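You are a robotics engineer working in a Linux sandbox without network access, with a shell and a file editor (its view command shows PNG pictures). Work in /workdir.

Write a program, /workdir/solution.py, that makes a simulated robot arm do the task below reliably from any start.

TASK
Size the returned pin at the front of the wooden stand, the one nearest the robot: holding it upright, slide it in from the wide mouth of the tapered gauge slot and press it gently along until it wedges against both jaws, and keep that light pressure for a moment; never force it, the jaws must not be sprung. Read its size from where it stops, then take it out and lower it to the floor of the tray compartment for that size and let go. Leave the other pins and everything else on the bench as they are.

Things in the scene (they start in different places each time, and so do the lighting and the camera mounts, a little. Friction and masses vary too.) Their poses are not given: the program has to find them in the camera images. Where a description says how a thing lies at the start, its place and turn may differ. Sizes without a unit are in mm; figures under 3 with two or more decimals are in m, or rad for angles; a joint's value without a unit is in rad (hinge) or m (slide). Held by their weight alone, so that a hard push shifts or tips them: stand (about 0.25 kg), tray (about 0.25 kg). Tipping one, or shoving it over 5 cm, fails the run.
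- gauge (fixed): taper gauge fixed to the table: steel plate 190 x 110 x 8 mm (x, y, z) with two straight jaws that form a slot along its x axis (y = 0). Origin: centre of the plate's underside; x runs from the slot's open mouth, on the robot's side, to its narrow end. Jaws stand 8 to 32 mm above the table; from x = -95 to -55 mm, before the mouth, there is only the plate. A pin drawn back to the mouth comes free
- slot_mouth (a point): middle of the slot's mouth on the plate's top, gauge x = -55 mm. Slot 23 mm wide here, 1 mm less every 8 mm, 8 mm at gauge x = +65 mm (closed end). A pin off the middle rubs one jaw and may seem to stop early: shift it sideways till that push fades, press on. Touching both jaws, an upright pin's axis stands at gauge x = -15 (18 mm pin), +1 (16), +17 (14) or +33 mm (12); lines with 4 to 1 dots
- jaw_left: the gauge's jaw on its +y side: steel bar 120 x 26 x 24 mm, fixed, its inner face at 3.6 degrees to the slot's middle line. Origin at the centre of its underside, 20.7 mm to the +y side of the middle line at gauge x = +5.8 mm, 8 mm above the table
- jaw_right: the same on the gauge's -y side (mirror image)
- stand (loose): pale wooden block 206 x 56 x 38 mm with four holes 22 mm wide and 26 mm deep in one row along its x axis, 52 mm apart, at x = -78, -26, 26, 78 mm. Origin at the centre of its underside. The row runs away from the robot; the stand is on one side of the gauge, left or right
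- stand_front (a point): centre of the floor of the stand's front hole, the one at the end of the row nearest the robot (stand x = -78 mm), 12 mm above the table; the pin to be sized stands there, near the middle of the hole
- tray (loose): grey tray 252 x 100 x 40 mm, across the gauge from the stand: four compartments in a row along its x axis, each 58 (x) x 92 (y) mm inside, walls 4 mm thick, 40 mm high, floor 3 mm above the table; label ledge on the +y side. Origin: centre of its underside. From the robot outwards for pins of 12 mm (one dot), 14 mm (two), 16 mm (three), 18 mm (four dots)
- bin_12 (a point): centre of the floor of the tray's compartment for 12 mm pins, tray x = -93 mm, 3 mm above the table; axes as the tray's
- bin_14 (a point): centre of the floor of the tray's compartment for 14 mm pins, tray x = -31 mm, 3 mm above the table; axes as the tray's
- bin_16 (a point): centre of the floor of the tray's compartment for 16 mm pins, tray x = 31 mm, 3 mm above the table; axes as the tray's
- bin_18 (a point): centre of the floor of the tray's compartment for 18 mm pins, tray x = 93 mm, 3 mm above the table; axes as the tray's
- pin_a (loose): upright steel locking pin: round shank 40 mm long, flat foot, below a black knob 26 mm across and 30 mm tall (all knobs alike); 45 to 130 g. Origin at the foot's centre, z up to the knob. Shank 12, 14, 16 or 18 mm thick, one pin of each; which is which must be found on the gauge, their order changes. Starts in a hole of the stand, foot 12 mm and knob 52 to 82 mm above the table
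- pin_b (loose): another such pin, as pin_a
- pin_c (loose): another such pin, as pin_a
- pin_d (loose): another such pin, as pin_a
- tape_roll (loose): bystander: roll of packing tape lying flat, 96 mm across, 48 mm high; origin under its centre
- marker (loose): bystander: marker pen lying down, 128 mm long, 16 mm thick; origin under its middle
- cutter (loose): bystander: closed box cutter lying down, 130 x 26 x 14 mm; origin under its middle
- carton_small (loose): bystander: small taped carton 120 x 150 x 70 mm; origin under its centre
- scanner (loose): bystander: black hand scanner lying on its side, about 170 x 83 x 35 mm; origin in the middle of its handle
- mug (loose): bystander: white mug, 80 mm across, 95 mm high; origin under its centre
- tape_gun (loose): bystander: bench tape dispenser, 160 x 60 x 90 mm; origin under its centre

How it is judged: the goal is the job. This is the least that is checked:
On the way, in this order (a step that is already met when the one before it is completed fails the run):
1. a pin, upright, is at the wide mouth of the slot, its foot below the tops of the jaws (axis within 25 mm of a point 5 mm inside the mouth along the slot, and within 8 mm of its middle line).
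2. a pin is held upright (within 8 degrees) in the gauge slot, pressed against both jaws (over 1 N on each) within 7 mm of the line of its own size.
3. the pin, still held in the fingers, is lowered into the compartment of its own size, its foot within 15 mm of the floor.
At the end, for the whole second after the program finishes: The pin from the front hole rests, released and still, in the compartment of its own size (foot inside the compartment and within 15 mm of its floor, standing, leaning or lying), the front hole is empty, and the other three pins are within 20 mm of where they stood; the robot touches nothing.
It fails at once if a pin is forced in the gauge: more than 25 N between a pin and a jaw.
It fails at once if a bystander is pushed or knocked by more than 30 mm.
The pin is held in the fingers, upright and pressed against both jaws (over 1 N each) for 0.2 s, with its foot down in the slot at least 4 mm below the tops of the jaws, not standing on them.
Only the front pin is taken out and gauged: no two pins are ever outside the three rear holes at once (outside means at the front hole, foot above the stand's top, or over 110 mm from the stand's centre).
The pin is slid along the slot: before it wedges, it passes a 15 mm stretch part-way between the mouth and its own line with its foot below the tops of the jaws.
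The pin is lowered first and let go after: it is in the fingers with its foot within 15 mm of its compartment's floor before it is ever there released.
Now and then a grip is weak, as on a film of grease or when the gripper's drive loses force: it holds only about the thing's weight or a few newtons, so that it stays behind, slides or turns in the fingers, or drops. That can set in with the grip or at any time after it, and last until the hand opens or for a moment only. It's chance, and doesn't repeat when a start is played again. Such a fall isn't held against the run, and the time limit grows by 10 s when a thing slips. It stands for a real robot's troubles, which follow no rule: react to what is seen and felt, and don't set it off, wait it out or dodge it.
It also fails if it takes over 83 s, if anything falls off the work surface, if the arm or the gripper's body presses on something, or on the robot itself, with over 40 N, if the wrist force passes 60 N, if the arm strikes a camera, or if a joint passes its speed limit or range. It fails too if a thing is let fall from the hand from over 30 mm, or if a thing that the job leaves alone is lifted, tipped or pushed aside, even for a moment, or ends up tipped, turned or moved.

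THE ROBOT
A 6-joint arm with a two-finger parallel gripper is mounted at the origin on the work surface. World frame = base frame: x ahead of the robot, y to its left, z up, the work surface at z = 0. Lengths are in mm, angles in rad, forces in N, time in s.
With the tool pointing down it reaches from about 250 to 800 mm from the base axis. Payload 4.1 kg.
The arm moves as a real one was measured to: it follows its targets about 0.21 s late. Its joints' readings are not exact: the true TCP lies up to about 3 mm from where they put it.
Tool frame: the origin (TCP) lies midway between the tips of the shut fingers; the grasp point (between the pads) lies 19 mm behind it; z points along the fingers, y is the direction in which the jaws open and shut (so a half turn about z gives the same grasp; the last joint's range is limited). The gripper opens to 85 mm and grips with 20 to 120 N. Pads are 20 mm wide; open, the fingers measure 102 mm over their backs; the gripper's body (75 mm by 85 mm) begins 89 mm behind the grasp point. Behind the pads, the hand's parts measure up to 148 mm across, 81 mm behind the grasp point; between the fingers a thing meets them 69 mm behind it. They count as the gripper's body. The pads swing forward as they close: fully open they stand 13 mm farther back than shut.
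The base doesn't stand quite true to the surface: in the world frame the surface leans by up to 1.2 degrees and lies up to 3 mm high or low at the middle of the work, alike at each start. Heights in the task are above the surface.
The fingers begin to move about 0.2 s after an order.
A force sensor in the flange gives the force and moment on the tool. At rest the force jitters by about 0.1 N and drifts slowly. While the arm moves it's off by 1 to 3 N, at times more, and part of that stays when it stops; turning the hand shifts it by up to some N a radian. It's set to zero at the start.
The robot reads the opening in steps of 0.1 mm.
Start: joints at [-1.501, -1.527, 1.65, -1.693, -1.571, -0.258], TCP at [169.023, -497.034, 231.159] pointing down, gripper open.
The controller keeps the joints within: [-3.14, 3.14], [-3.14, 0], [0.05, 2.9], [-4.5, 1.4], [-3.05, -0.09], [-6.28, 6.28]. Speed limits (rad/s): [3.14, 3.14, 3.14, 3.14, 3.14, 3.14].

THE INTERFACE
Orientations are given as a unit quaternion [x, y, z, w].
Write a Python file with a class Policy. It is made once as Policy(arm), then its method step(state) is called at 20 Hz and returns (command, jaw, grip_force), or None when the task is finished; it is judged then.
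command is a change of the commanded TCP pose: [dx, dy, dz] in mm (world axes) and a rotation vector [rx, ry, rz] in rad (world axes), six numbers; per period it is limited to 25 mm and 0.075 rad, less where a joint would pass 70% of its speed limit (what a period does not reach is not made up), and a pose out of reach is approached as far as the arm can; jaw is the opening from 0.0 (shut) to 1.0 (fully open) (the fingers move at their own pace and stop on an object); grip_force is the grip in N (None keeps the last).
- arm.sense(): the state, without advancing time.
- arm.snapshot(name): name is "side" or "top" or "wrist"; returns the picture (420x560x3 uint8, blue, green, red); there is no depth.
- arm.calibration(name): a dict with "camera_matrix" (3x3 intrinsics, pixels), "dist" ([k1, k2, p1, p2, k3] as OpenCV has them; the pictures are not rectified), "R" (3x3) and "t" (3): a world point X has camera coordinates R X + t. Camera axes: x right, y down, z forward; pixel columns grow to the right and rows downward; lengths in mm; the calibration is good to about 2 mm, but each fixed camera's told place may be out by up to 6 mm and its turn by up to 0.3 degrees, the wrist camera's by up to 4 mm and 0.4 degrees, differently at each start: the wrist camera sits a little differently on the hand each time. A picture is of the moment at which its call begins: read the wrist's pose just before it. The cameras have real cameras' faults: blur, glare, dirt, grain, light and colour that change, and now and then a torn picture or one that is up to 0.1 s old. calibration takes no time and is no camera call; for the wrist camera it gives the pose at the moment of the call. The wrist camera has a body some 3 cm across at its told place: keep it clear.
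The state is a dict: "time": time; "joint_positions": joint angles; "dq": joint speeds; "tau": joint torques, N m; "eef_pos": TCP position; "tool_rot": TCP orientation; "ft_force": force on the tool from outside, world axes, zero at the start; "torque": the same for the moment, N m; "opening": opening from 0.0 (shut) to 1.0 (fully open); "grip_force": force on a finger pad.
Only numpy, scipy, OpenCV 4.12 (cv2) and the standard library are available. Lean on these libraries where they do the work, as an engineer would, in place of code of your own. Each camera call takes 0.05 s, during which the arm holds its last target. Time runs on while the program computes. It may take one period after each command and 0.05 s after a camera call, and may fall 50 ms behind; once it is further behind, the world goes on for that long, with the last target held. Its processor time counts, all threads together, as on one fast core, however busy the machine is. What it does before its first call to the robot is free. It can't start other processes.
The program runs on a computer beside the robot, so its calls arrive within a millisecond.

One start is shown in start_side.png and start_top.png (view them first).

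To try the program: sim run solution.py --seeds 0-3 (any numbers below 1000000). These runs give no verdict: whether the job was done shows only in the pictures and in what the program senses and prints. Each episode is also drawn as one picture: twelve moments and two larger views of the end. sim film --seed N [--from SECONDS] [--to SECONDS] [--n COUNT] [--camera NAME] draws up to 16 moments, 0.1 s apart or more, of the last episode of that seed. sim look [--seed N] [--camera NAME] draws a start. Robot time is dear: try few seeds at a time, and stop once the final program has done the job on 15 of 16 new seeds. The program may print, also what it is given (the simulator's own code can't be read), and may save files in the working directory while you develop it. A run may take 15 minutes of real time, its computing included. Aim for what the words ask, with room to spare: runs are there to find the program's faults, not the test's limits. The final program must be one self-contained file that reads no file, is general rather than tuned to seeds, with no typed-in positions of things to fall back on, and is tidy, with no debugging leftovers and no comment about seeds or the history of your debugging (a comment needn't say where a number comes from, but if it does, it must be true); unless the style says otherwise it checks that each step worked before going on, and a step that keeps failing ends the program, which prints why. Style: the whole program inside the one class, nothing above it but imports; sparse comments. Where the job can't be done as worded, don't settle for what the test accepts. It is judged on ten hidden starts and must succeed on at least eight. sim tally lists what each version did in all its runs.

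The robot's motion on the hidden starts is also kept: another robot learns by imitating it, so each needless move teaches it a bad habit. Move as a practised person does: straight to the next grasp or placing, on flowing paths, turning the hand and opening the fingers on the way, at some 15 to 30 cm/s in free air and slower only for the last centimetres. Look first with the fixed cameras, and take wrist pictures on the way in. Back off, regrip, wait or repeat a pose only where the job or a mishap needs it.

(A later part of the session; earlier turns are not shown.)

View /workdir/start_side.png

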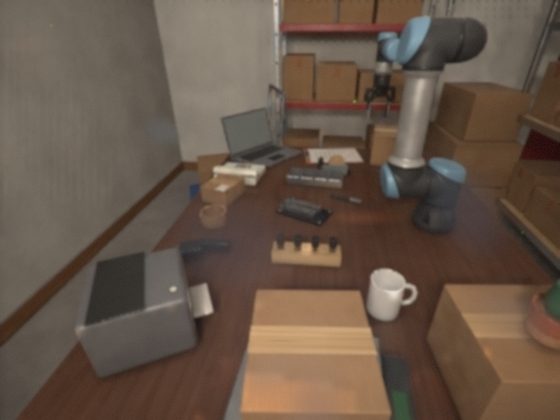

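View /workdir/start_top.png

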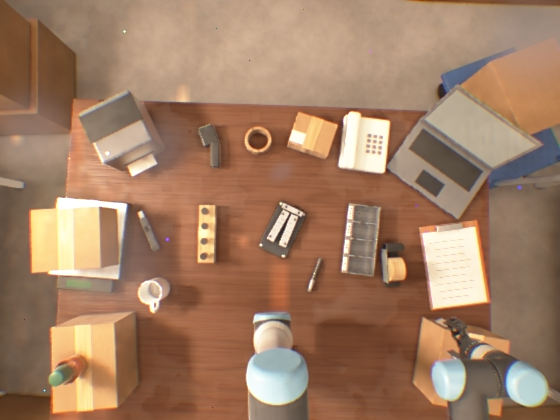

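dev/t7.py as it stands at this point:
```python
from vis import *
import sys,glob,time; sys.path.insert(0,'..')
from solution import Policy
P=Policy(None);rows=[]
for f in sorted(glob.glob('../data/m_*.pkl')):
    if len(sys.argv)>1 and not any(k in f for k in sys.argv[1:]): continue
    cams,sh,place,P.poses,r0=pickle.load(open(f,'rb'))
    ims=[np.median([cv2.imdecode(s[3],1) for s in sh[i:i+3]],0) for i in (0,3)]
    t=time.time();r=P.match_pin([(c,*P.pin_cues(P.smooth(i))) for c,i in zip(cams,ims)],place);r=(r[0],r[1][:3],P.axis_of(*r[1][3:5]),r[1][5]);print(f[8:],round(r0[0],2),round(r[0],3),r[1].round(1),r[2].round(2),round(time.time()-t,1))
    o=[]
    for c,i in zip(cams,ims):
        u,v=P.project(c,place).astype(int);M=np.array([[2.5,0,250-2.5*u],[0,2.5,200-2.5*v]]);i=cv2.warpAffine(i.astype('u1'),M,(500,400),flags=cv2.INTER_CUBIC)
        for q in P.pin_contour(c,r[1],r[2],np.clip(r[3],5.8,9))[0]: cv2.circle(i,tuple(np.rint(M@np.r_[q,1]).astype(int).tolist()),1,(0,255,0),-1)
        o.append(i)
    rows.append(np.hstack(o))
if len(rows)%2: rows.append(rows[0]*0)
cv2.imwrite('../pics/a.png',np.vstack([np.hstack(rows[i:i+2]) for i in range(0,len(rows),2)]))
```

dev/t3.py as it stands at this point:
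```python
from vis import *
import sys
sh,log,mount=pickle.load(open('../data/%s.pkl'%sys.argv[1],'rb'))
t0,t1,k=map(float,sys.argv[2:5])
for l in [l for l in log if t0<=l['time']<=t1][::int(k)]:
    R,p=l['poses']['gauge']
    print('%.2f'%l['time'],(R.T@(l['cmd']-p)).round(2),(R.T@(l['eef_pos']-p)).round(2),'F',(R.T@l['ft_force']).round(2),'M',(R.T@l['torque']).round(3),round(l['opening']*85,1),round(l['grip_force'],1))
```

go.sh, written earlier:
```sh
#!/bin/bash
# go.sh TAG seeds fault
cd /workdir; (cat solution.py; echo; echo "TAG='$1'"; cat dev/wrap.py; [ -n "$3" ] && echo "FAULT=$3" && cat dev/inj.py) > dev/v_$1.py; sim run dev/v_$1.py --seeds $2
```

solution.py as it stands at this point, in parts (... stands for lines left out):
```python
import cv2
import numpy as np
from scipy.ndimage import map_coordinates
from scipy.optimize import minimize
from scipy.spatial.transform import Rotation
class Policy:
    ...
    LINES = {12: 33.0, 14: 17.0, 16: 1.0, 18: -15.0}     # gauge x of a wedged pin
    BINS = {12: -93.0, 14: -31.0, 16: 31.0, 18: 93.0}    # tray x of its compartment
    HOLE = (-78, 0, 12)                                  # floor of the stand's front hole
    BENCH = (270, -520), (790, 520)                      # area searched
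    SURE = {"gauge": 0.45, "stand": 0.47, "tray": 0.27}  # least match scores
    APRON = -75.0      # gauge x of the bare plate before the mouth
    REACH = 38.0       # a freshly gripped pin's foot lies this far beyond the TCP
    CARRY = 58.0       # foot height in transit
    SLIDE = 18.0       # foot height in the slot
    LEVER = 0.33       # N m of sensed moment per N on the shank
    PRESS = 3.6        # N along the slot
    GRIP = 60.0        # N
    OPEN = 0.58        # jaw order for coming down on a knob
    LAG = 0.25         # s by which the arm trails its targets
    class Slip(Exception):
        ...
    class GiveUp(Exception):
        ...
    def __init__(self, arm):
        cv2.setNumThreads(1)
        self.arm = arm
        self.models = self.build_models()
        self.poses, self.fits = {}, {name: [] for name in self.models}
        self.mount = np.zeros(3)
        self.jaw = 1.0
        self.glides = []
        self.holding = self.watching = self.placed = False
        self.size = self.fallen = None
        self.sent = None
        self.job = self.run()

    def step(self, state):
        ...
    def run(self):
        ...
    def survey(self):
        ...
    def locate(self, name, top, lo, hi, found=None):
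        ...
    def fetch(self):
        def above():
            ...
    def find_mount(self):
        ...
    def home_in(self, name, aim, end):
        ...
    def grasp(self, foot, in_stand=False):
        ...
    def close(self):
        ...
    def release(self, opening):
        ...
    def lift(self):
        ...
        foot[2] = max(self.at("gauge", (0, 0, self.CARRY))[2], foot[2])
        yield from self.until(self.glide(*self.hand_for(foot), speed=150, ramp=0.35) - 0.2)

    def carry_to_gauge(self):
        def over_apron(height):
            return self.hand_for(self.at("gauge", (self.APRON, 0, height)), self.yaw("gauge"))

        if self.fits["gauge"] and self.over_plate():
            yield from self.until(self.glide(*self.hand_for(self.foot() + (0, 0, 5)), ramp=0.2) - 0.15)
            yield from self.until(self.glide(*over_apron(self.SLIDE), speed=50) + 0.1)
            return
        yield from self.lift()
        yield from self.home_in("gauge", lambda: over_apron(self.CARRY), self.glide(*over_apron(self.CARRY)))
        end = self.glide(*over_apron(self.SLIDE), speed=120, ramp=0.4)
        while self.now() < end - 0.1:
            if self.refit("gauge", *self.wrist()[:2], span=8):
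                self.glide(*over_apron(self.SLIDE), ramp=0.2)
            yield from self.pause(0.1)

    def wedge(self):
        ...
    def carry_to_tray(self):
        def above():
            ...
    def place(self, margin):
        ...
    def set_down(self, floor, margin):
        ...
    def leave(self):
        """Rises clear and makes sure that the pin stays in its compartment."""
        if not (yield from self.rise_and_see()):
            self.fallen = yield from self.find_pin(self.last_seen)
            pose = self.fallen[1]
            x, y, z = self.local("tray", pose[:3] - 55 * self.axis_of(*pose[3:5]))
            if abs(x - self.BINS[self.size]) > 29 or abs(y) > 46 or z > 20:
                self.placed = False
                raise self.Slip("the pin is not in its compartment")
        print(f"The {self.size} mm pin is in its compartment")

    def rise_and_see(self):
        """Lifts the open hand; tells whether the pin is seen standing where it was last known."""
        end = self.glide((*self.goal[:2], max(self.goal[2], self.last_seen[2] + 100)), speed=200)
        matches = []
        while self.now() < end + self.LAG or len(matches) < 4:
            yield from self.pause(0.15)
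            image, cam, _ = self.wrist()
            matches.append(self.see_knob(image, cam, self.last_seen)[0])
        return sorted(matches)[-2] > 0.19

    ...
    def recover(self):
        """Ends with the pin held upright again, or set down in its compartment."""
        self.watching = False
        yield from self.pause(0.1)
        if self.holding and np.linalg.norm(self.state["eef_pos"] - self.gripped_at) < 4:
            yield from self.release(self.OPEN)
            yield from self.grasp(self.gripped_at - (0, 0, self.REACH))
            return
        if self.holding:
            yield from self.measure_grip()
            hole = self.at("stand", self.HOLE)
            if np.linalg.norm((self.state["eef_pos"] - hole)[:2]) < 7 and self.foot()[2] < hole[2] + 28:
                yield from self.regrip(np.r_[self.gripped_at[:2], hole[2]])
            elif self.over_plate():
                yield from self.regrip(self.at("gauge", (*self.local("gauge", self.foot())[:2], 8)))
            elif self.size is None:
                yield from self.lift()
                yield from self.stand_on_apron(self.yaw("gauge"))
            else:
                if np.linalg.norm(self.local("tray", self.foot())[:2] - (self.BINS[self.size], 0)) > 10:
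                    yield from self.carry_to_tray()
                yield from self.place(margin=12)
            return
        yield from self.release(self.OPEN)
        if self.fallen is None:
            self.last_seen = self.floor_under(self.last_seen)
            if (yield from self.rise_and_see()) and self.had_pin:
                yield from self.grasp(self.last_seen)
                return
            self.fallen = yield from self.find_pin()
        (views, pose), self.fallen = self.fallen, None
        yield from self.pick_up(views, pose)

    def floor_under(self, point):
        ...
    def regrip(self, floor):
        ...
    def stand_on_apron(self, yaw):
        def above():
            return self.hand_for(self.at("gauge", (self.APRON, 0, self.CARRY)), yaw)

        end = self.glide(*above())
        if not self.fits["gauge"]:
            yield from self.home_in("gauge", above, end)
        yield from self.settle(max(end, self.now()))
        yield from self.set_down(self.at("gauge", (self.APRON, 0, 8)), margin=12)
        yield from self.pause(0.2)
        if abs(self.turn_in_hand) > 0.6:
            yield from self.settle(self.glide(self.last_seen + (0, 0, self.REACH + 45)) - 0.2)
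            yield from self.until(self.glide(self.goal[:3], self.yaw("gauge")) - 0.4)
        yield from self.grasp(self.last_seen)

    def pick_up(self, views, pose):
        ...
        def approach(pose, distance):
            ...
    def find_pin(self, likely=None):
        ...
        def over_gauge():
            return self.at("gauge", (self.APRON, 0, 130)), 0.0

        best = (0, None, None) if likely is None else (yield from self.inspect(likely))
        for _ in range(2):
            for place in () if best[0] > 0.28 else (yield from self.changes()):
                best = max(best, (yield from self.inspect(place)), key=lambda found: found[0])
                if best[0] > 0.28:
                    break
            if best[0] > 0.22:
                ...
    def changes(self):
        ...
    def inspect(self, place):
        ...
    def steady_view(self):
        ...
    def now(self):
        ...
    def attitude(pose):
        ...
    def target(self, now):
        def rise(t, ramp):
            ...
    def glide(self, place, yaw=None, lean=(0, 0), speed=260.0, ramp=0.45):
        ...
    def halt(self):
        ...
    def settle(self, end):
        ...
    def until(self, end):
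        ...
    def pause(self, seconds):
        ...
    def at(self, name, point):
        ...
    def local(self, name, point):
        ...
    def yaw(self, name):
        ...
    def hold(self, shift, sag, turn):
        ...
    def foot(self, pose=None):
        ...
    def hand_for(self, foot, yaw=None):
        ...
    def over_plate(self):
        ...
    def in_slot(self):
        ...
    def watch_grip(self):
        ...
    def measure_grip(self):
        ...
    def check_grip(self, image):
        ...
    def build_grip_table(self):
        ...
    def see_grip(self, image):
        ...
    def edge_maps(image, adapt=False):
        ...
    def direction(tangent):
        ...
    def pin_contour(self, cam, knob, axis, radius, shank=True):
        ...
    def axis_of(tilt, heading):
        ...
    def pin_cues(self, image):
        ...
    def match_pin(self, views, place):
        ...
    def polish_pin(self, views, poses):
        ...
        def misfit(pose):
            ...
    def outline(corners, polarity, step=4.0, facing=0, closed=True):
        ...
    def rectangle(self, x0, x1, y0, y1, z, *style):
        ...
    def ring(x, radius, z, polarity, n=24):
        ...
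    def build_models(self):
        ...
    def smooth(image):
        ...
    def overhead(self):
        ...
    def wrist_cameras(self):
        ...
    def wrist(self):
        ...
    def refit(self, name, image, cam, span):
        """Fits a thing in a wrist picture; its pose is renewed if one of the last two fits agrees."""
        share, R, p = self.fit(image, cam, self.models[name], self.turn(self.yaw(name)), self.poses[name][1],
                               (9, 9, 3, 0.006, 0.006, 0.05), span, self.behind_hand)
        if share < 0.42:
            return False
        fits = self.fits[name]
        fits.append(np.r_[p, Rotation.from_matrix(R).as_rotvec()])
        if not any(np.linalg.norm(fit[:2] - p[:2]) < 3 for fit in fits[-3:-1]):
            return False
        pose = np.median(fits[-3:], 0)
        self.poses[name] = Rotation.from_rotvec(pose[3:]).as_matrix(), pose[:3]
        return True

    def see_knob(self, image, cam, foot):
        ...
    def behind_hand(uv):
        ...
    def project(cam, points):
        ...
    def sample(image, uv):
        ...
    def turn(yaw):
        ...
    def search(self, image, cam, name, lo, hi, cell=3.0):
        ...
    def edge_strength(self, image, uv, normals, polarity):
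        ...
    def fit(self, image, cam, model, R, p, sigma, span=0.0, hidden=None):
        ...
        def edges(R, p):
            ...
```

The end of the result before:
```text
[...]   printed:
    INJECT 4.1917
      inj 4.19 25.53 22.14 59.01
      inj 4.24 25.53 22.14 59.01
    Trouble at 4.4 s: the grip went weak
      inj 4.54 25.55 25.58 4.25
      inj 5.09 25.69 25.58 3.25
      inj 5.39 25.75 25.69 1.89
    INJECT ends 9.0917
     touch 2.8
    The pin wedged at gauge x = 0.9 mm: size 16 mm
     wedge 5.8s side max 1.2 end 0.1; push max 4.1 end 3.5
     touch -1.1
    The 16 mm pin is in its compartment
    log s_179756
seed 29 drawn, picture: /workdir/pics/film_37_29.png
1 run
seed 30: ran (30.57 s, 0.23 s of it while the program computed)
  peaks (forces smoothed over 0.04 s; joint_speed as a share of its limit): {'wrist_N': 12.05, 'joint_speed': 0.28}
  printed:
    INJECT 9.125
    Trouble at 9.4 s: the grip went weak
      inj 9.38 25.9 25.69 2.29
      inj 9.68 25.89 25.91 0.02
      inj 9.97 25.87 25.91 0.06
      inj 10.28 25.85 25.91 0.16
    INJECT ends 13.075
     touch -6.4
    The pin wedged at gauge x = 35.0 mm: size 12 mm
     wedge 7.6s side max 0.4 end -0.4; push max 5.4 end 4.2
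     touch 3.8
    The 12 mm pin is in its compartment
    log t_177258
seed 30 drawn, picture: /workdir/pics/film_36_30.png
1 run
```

```bash
cd /workdir; rm data/[rstu]_*; dev/go.sh v 32 "('drop','grip',1.0,0,0.25)" >/tmp/o1 & dev/go.sh w 33 "('drop','size',1.35,0,0.25)" > /tmp/o2 & wait; cat /tmp/o[12]
```

```text
seed 32: ran (78.78 s, 5.58 s of it while the program computed)
  peaks (forces smoothed over 0.04 s; joint_speed as a share of its limit): {'wrist_N': 12.95, 'joint_speed': 0.5}
  printed:
    Trouble at 5.9 s: the grip went weak
    INJECT ends 5.9833
     grip 6.08 [ 4.5 22.5 -0.5] 0.105
     grip 6.18 [ 2.  25.5 -0.5] 0.09
     grip 6.28 [ 3.   25.5   0.13] 0.056
    Trouble at 6.3 s: the pin left the fingers
    Trouble at 9.9 s: the pin left the fingers
     match [454.  81.  20.] 0.44 [453.78, 34.2, 15.34, 1.46, 4.72, 6.08]
    Trouble at 28.6 s: the pin left the fingers
     match [453.  78.  20.] 0.44 [453.82, 33.96, 15.63, 1.47, 4.72, 5.94]
     touch 3.2
    Trouble at 62.7 s: it stopped between two lines
     touch 3.4
    Trouble at 70.4 s: it stopped between two lines
     touch 8.0
    Trouble at 77.5 s: it stopped between two lines
    Stopped: the pin keeps slipping
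    log v_177906
seed 32 drawn, picture: /workdir/pics/film_39_32.png
1 run
seed 33: ran (55.04 s, 2.94 s of it while the program computed)
  peaks (forces smoothed over 0.04 s; joint_speed as a share of its limit): {'wrist_N': 10.84, 'joint_speed': 0.3}
  printed:
    The pin wedged at gauge x = 34.0 mm: size 12 mm
     wedge 8.1s side max 1.2 end -0.1; push max 4.4 end 3.7
    Trouble at 15.6 s: the grip went weak
    INJECT ends 15.6417
     grip 15.79 [ 1.   25.5   0.18] 0.047
     grip 15.89 [ 0.   10.5   0.29] 0.06
     grip 15.99 [ 0.   16.5   0.24] 0.038
    Trouble at 16.0 s: the pin left the fingers
     match [493.  67.  20.] 0.35 [494.43, 77.0, 15.88, 1.38, 2.07, 9.45]
     touch 3.5
     touch -1.8
    The 12 mm pin is in its compartment
    log w_175832
seed 33 drawn, picture: /workdir/pics/film_38_33.png
1 run
```

```bash
cd /workdir; sim film --seed 32 --from 22 --to 30 --n 12 --camera wrist; sim film --seed 32 --from 40 --to 64 --n 16 --camera wrist; cd dev; python3 t7.py m_v_; python3 t3.py v_177906 25 28.6 4 | cut -c1-140;echo;  python3 t3.py v_177906 53 63 6 | cut -c1-140
```

View /workdir/pics/a.png

```text
picture: /workdir/pics/part_5_32.png
picture: /workdir/pics/part_6_32.png
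m_v_177906_20.pkl 0.44 0.439 [453.7  34.2  14.9] [ 0.   -0.99  0.11] 1.9
m_v_177906_38.pkl 0.44 0.43 [453.9  34.2  16.3] [ 0.   -0.99  0.11] 1.9
25.01 [-89.16  46.03  67.76] [-87.96  38.46  85.4 ] F [-1.18 -1.33 -1.3 ] M [-0.576 -0.126 -0.014] 34.9 0.0
25.21 [-90.5   55.39  45.95] [-88.65  44.34  71.56] F [-1.19 -0.45 -0.83] M [-0.583 -0.128 -0.018] 34.8 0.0
25.41 [-91.08  59.41  36.57] [-89.94  52.76  51.9 ] F [-0.61 -0.11 -1.33] M [-0.602 -0.124 -0.013] 34.8 0.0
25.61 [-91.12  59.67  35.94] [-90.82  57.95  40.02] F [-1.1  -0.86 -1.64] M [-0.586 -0.136 -0.008] 34.8 0.0
25.81 [-91.31  60.59  33.58] [-91.11  59.42  36.51] F [-1.74 -1.16 -1.15] M [-0.585 -0.106 -0.043] 34.8 0.0
26.01 [-91.52  61.61  30.98] [-91.24  60.37  34.25] F [-1.54 -0.91 -1.23] M [-0.587 -0.126 -0.041] 34.8 0.0
26.21 [-91.73  62.63  28.38] [-91.46  61.37  31.7 ] F [-0.89 -0.84  0.12] M [-0.622 -0.11  -0.016] 34.8 0.0
26.41 [-91.94  63.65  25.78] [-91.7   62.38  29.09] F [-1.44 -1.58 -1.12] M [-0.594 -0.115 -0.008] 34.8 0.0
26.61 [-92.15  64.66  23.18] [-91.87  63.42  26.52] F [-0.68 -0.73 -0.18] M [-0.625 -0.125 -0.018] 34.8 0.0
26.81 [-92.36  65.68  20.58] [-92.05  64.41  23.93] F [-0.67 -1.05 -0.92] M [-0.599 -0.116  0.009] 34.8 0.0
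27.01 [-92.57  66.7   17.98] [-92.28  65.4   21.29] F [-1.36 -1.27 -0.5 ] M [-0.599 -0.111 -0.035] 34.8 0.0
27.21 [-92.77  67.72  15.38] [-92.48  66.43  18.73] F [-1.31 -1.78 -0.23] M [-0.619 -0.119  0.006] 34.8 0.0
27.41 [-92.98  68.72  12.8 ] [-92.72  67.47  16.09] F [-0.51 -0.95 -0.21] M [-0.609 -0.124 -0.011] 34.8 0.0
27.61 [-93.04  69.02  12.04] [-92.95  68.44  13.6 ] F [-0.87 -1.09 -0.8 ] M [-0.609 -0.128 -0.006] 34.8 0.0
27.81 [-93.04  69.02  12.04] [-93.02  68.93  12.36] F [-1.04 -1.42 -0.75] M [-0.606 -0.126 -0.035] 34.8 0.0
28.01 [-93.04  69.02  12.04] [-92.99  69.01  12.13] F [-0.88 -1.36 -1.08] M [-0.617 -0.133 -0.008] 28.9 0.0
28.21 [-93.04  69.02  16.65] [-92.88  68.83  12.33] F [-2.6  -3.75  4.12] M [-0.724  0.407  0.223] 20.9 60.1
28.41 [-93.04  69.02  38.38] [-93.18  69.05  16.2 ] F [-1.75 -0.97 -1.87] M [-0.625 -0.122 -0.025] 25.6 2.2

53.02 [-75.92   5.13  70.82] [-75.96   5.09  75.04] F [ 2.52  2.19 -0.67] M [-1.8   -0.267  0.014] 20.9 59.7
53.33 [-75.92   5.13  68.72] [-75.96   5.11  70.61] F [1.83 1.98 0.06] M [-1.764 -0.278  0.012] 20.9 59.7
53.62 [-75.92   5.13  66.62] [-75.92   5.07  68.36] F [ 2.14  1.33 -0.05] M [-1.762 -0.276 -0.01 ] 20.9 59.7
53.92 [-75.92   5.13  64.52] [-75.94   5.09  66.23] F [ 1.46  1.16 -0.92] M [-1.753 -0.293  0.002] 20.9 59.7
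54.23 [-75.92   5.13  62.42] [-75.96   5.1   64.13] F [ 2.01  1.34 -0.9 ] M [-1.759 -0.277  0.   ] 20.9 59.7
54.52 [-75.92   5.13  63.49] [-75.88   5.13  63.44] F [1.02 0.75 7.54] M [-0.009  0.26   0.329] 20.9 60.3
54.83 [-75.92   5.13  63.49] [-75.94   5.13  63.45] F [1.88 1.3  0.93] M [-1.521 -0.237  0.004] 46.8 0.0
55.12 [-75.85   4.75  65.54] [-75.94   5.08  63.56] F [1.74 1.   0.28] M [-1.532 -0.248 -0.012] 46.8 0.0
55.42 [-75.65   3.51  72.13] [-76.25   4.64  66.27] F [2.6  0.16 0.85] M [-1.405 -0.207 -0.006] 46.8 0.0
55.73 [-75.43   2.22  79.04] [-76.59   3.81  72.19] F [1.86 2.58 0.54] M [-1.093 -0.167 -0.026] 46.8 0.0
56.02 [-75.21   0.93  85.96] [-76.55   2.43  78.67] F [0.83 3.55 1.45] M [-0.731 -0.138  0.016] 46.8 0.0
56.33 [-7.506e+01  4.000e-02  9.071e+01] [-76.22   0.94  85.34] F [ 2.12  4.71 -0.11] M [-0.276 -0.037  0.008] 46.8 0.0
56.62 [-7.505e+01 -1.000e-02  9.100e+01] [-75.34   0.28  90.17] F [0.24 4.96 0.32] M [-0.017 -0.     0.008] 46.8 0.0
56.92 [-7.505e+01 -1.000e-02  9.100e+01] [-75.1    0.    90.95] F [1.8  5.58 0.34] M [-0.012  0.01   0.001] 46.8 0.0
57.23 [-7.505e+01 -1.000e-02  9.100e+01] [-7.503e+01 -4.000e-02  9.100e+01] F [ 1.89  5.16 -0.29] M [-0.028  0.016  0.008] 46.8 0.0
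57.52 [-7.505e+01 -1.000e-02  9.100e+01] [-7.506e+01 -4.000e-02  9.100e+01] F [ 2.39  5.16 -0.4 ] M [-0.032  0.02   0.033] 46.8 0.0
57.83 [-7.505e+01 -1.000e-02  9.100e+01] [-7.508e+01 -1.000e-02  9.099e+01] F [ 2.24  4.36 -0.11] M [-0.015  0.015  0.041] 46.8 0.0
58.12 [-7.505e+01 -1.000e-02  9.100e+01] [-7.507e+01 -4.000e-02  9.097e+01] F [2.66 3.27 0.18] M [0.005 0.015 0.042] 46.8 0.0
58.42 [-7.505e+01 -1.000e-02  9.100e+01] [-7.507e+01 -4.000e-02  9.096e+01] F [ 2.28  3.58 -0.83] M [-0.025  0.012  0.079] 46.8 0.0
58.73 [-7.505e+01 -1.000e-02  9.100e+01] [-7.506e+01 -3.000e-02  9.102e+01] F [ 2.    2.95 -0.44] M [ 0.009 -0.002  0.064] 46.8 0.0
59.17 [-75.37  -0.64  56.07] [-7.492e+01 -7.000e-02  8.352e+01] F [2.56 1.58 0.2 ] M [-0.001  0.036  0.06 ] 46.8 0.0
59.58 [-75.78  -1.68  46.  ] [-75.9   -1.7   50.32] F [ 2.26  0.29 -0.83] M [-0.011  0.022  0.041] 46.8 0.0
59.88 [-75.77  -1.66  46.  ] [-75.82  -1.69  46.29] F [ 2.03  0.28 -0.33] M [-0.006  0.02   0.025] 33.4 0.0
60.23 [-75.44  -1.68  51.46] [-75.78  -1.67  46.83] F [ 2.76  1.09 -1.72] M [0.027 0.038 0.06 ] 22.6 58.9
60.62 [-75.09  -0.35  55.06] [-75.42  -1.34  52.14] F [ 2.46  0.83 -1.41] M [-0.002  0.025  0.041] 22.6 58.9
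60.98 [-75.  -0.  56.] [-75.12  -0.23  55.32] F [ 2.12  0.98 -1.77] M [0.011 0.026 0.047] 22.6 58.9
61.38 [-69.77  -0.    56.  ] [-7.442e+01 -3.000e-02  5.592e+01] F [ 2.01  0.68 -2.24] M [0.019 0.043 0.038] 22.6 58.9
61.73 [-60.75  -0.    56.  ] [-6.767e+01 -2.000e-02  5.592e+01] F [ 2.36  1.13 -0.88] M [-0.004  0.038  0.047] 22.6 58.9
62.12 [-5.395e+01 -5.000e-02  5.600e+01] [-57.93  -0.13  55.64] F [-6.87 -0.85  4.45] M [-0.527  3.281  0.078] 22.6 59.1
62.48 [-54.58  -0.39  56.  ] [-55.54  -0.27  55.38] F [-8.39 -0.02  2.55] M [-0.426  3.445  0.088] 22.6 59.3
62.83 [-55.34  -0.44  56.92] [-55.94  -0.42  55.41] F [-5.46  0.19 -0.95] M [-0.237  2.57   0.086] 22.6 59.1
```

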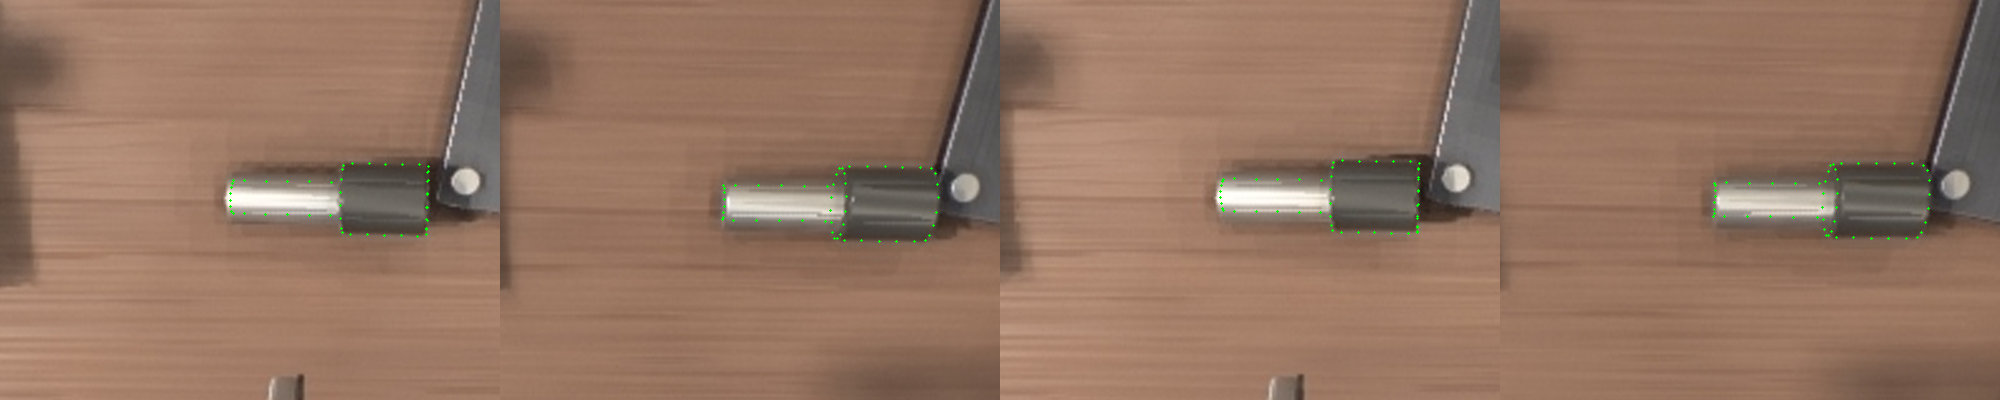

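```bash
cd /workdir; python3 - <<'E'
s=open('solution.py').read()
def rep(a,b):
    global s
    assert a in s,a
    s=s.replace(a,b)
rep('''        self.mount = np.zeros(3)
''','''        self.sighted = set()
        self.mount = np.zeros(3)
''')
rep('''        self.poses[name] = Rotation.from_rotvec(pose[3:]).as_matrix(), pose[:3]
''','''        self.poses[name] = Rotation.from_rotvec(pose[3:]).as_matrix(), pose[:3]
        self.sighted.add(name)
''')
rep('if self.fits["gauge"] and self.over_plate():','if "gauge" in self.sighted and self.over_plate():')
rep('if not self.fits["gauge"]:','if "gauge" not in self.sighted:')
rep('''            yield from self.until(self.glide(*over_apron(self.SLIDE), speed=50) + 0.1)
''','''            end = self.glide(*over_apron(self.SLIDE), speed=50)
            yield from self.home_in("gauge", lambda: over_apron(self.SLIDE), end + 0.4)
''')
rep('''tells whether the pin is seen standing where it was last known."""''','''returns how clearly the pin is seen standing where it was last known."""''')
rep("return sorted(matches)[-2] > 0.19","return np.median(matches)")
rep("if not (yield from self.rise_and_see()):","if (yield from self.rise_and_see()) < 0.18:")
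rep("if (yield from self.rise_and_see()) and self.had_pin:","if (yield from self.rise_and_see()) > 0.22 and self.had_pin:")
rep("range(7)","range(9)")
open('solution.py','w').write(s)
E
dev/go.sh v 32 "('drop','grip',1.0,0,0.25)"; awk 'length>120' solution.py; python3 -m pyflakes solution.py 2>&1 | head -3; grep -n "print(" solution.py
```

```text
seed 32: ran (50.98 s, 2.73 s of it while the program computed)
  peaks (forces smoothed over 0.04 s; joint_speed as a share of its limit): {'wrist_N': 11.38, 'joint_speed': 0.34}
  printed:
    Trouble at 5.9 s: the grip went weak
    INJECT ends 5.9917
     grip 6.09 [ 3.  25.5 -0.5] 0.104
     grip 6.19 [ 2.   25.5  -0.52] 0.087
     grip 6.29 [ 4.5 22.5  0.1] 0.051
    Trouble at 6.3 s: the pin left the fingers
     match [458.  81.  20.] 0.42 [462.52, 36.07, 13.9, 1.46, 4.82, 5.75]
     touch 2.6
    The pin wedged at gauge x = -15.2 mm: size 18 mm
     wedge 4.3s side max 1.1 end -0.2; push max 4.1 end 3.5
     touch -1.1
    The 18 mm pin is in its compartment
    log v_177906
seed 32 drawn, picture: /workdir/pics/film_40_32.png
1 run
58:            print("Stopped:", reason)
86:                print(f"Trouble at {self.now():.1f} s: {reason}")
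257:        print(f"The pin wedged at gauge x = {x:.1f} mm: size {size} mm")
297:        print(f"The {self.size} mm pin is in its compartment")
```

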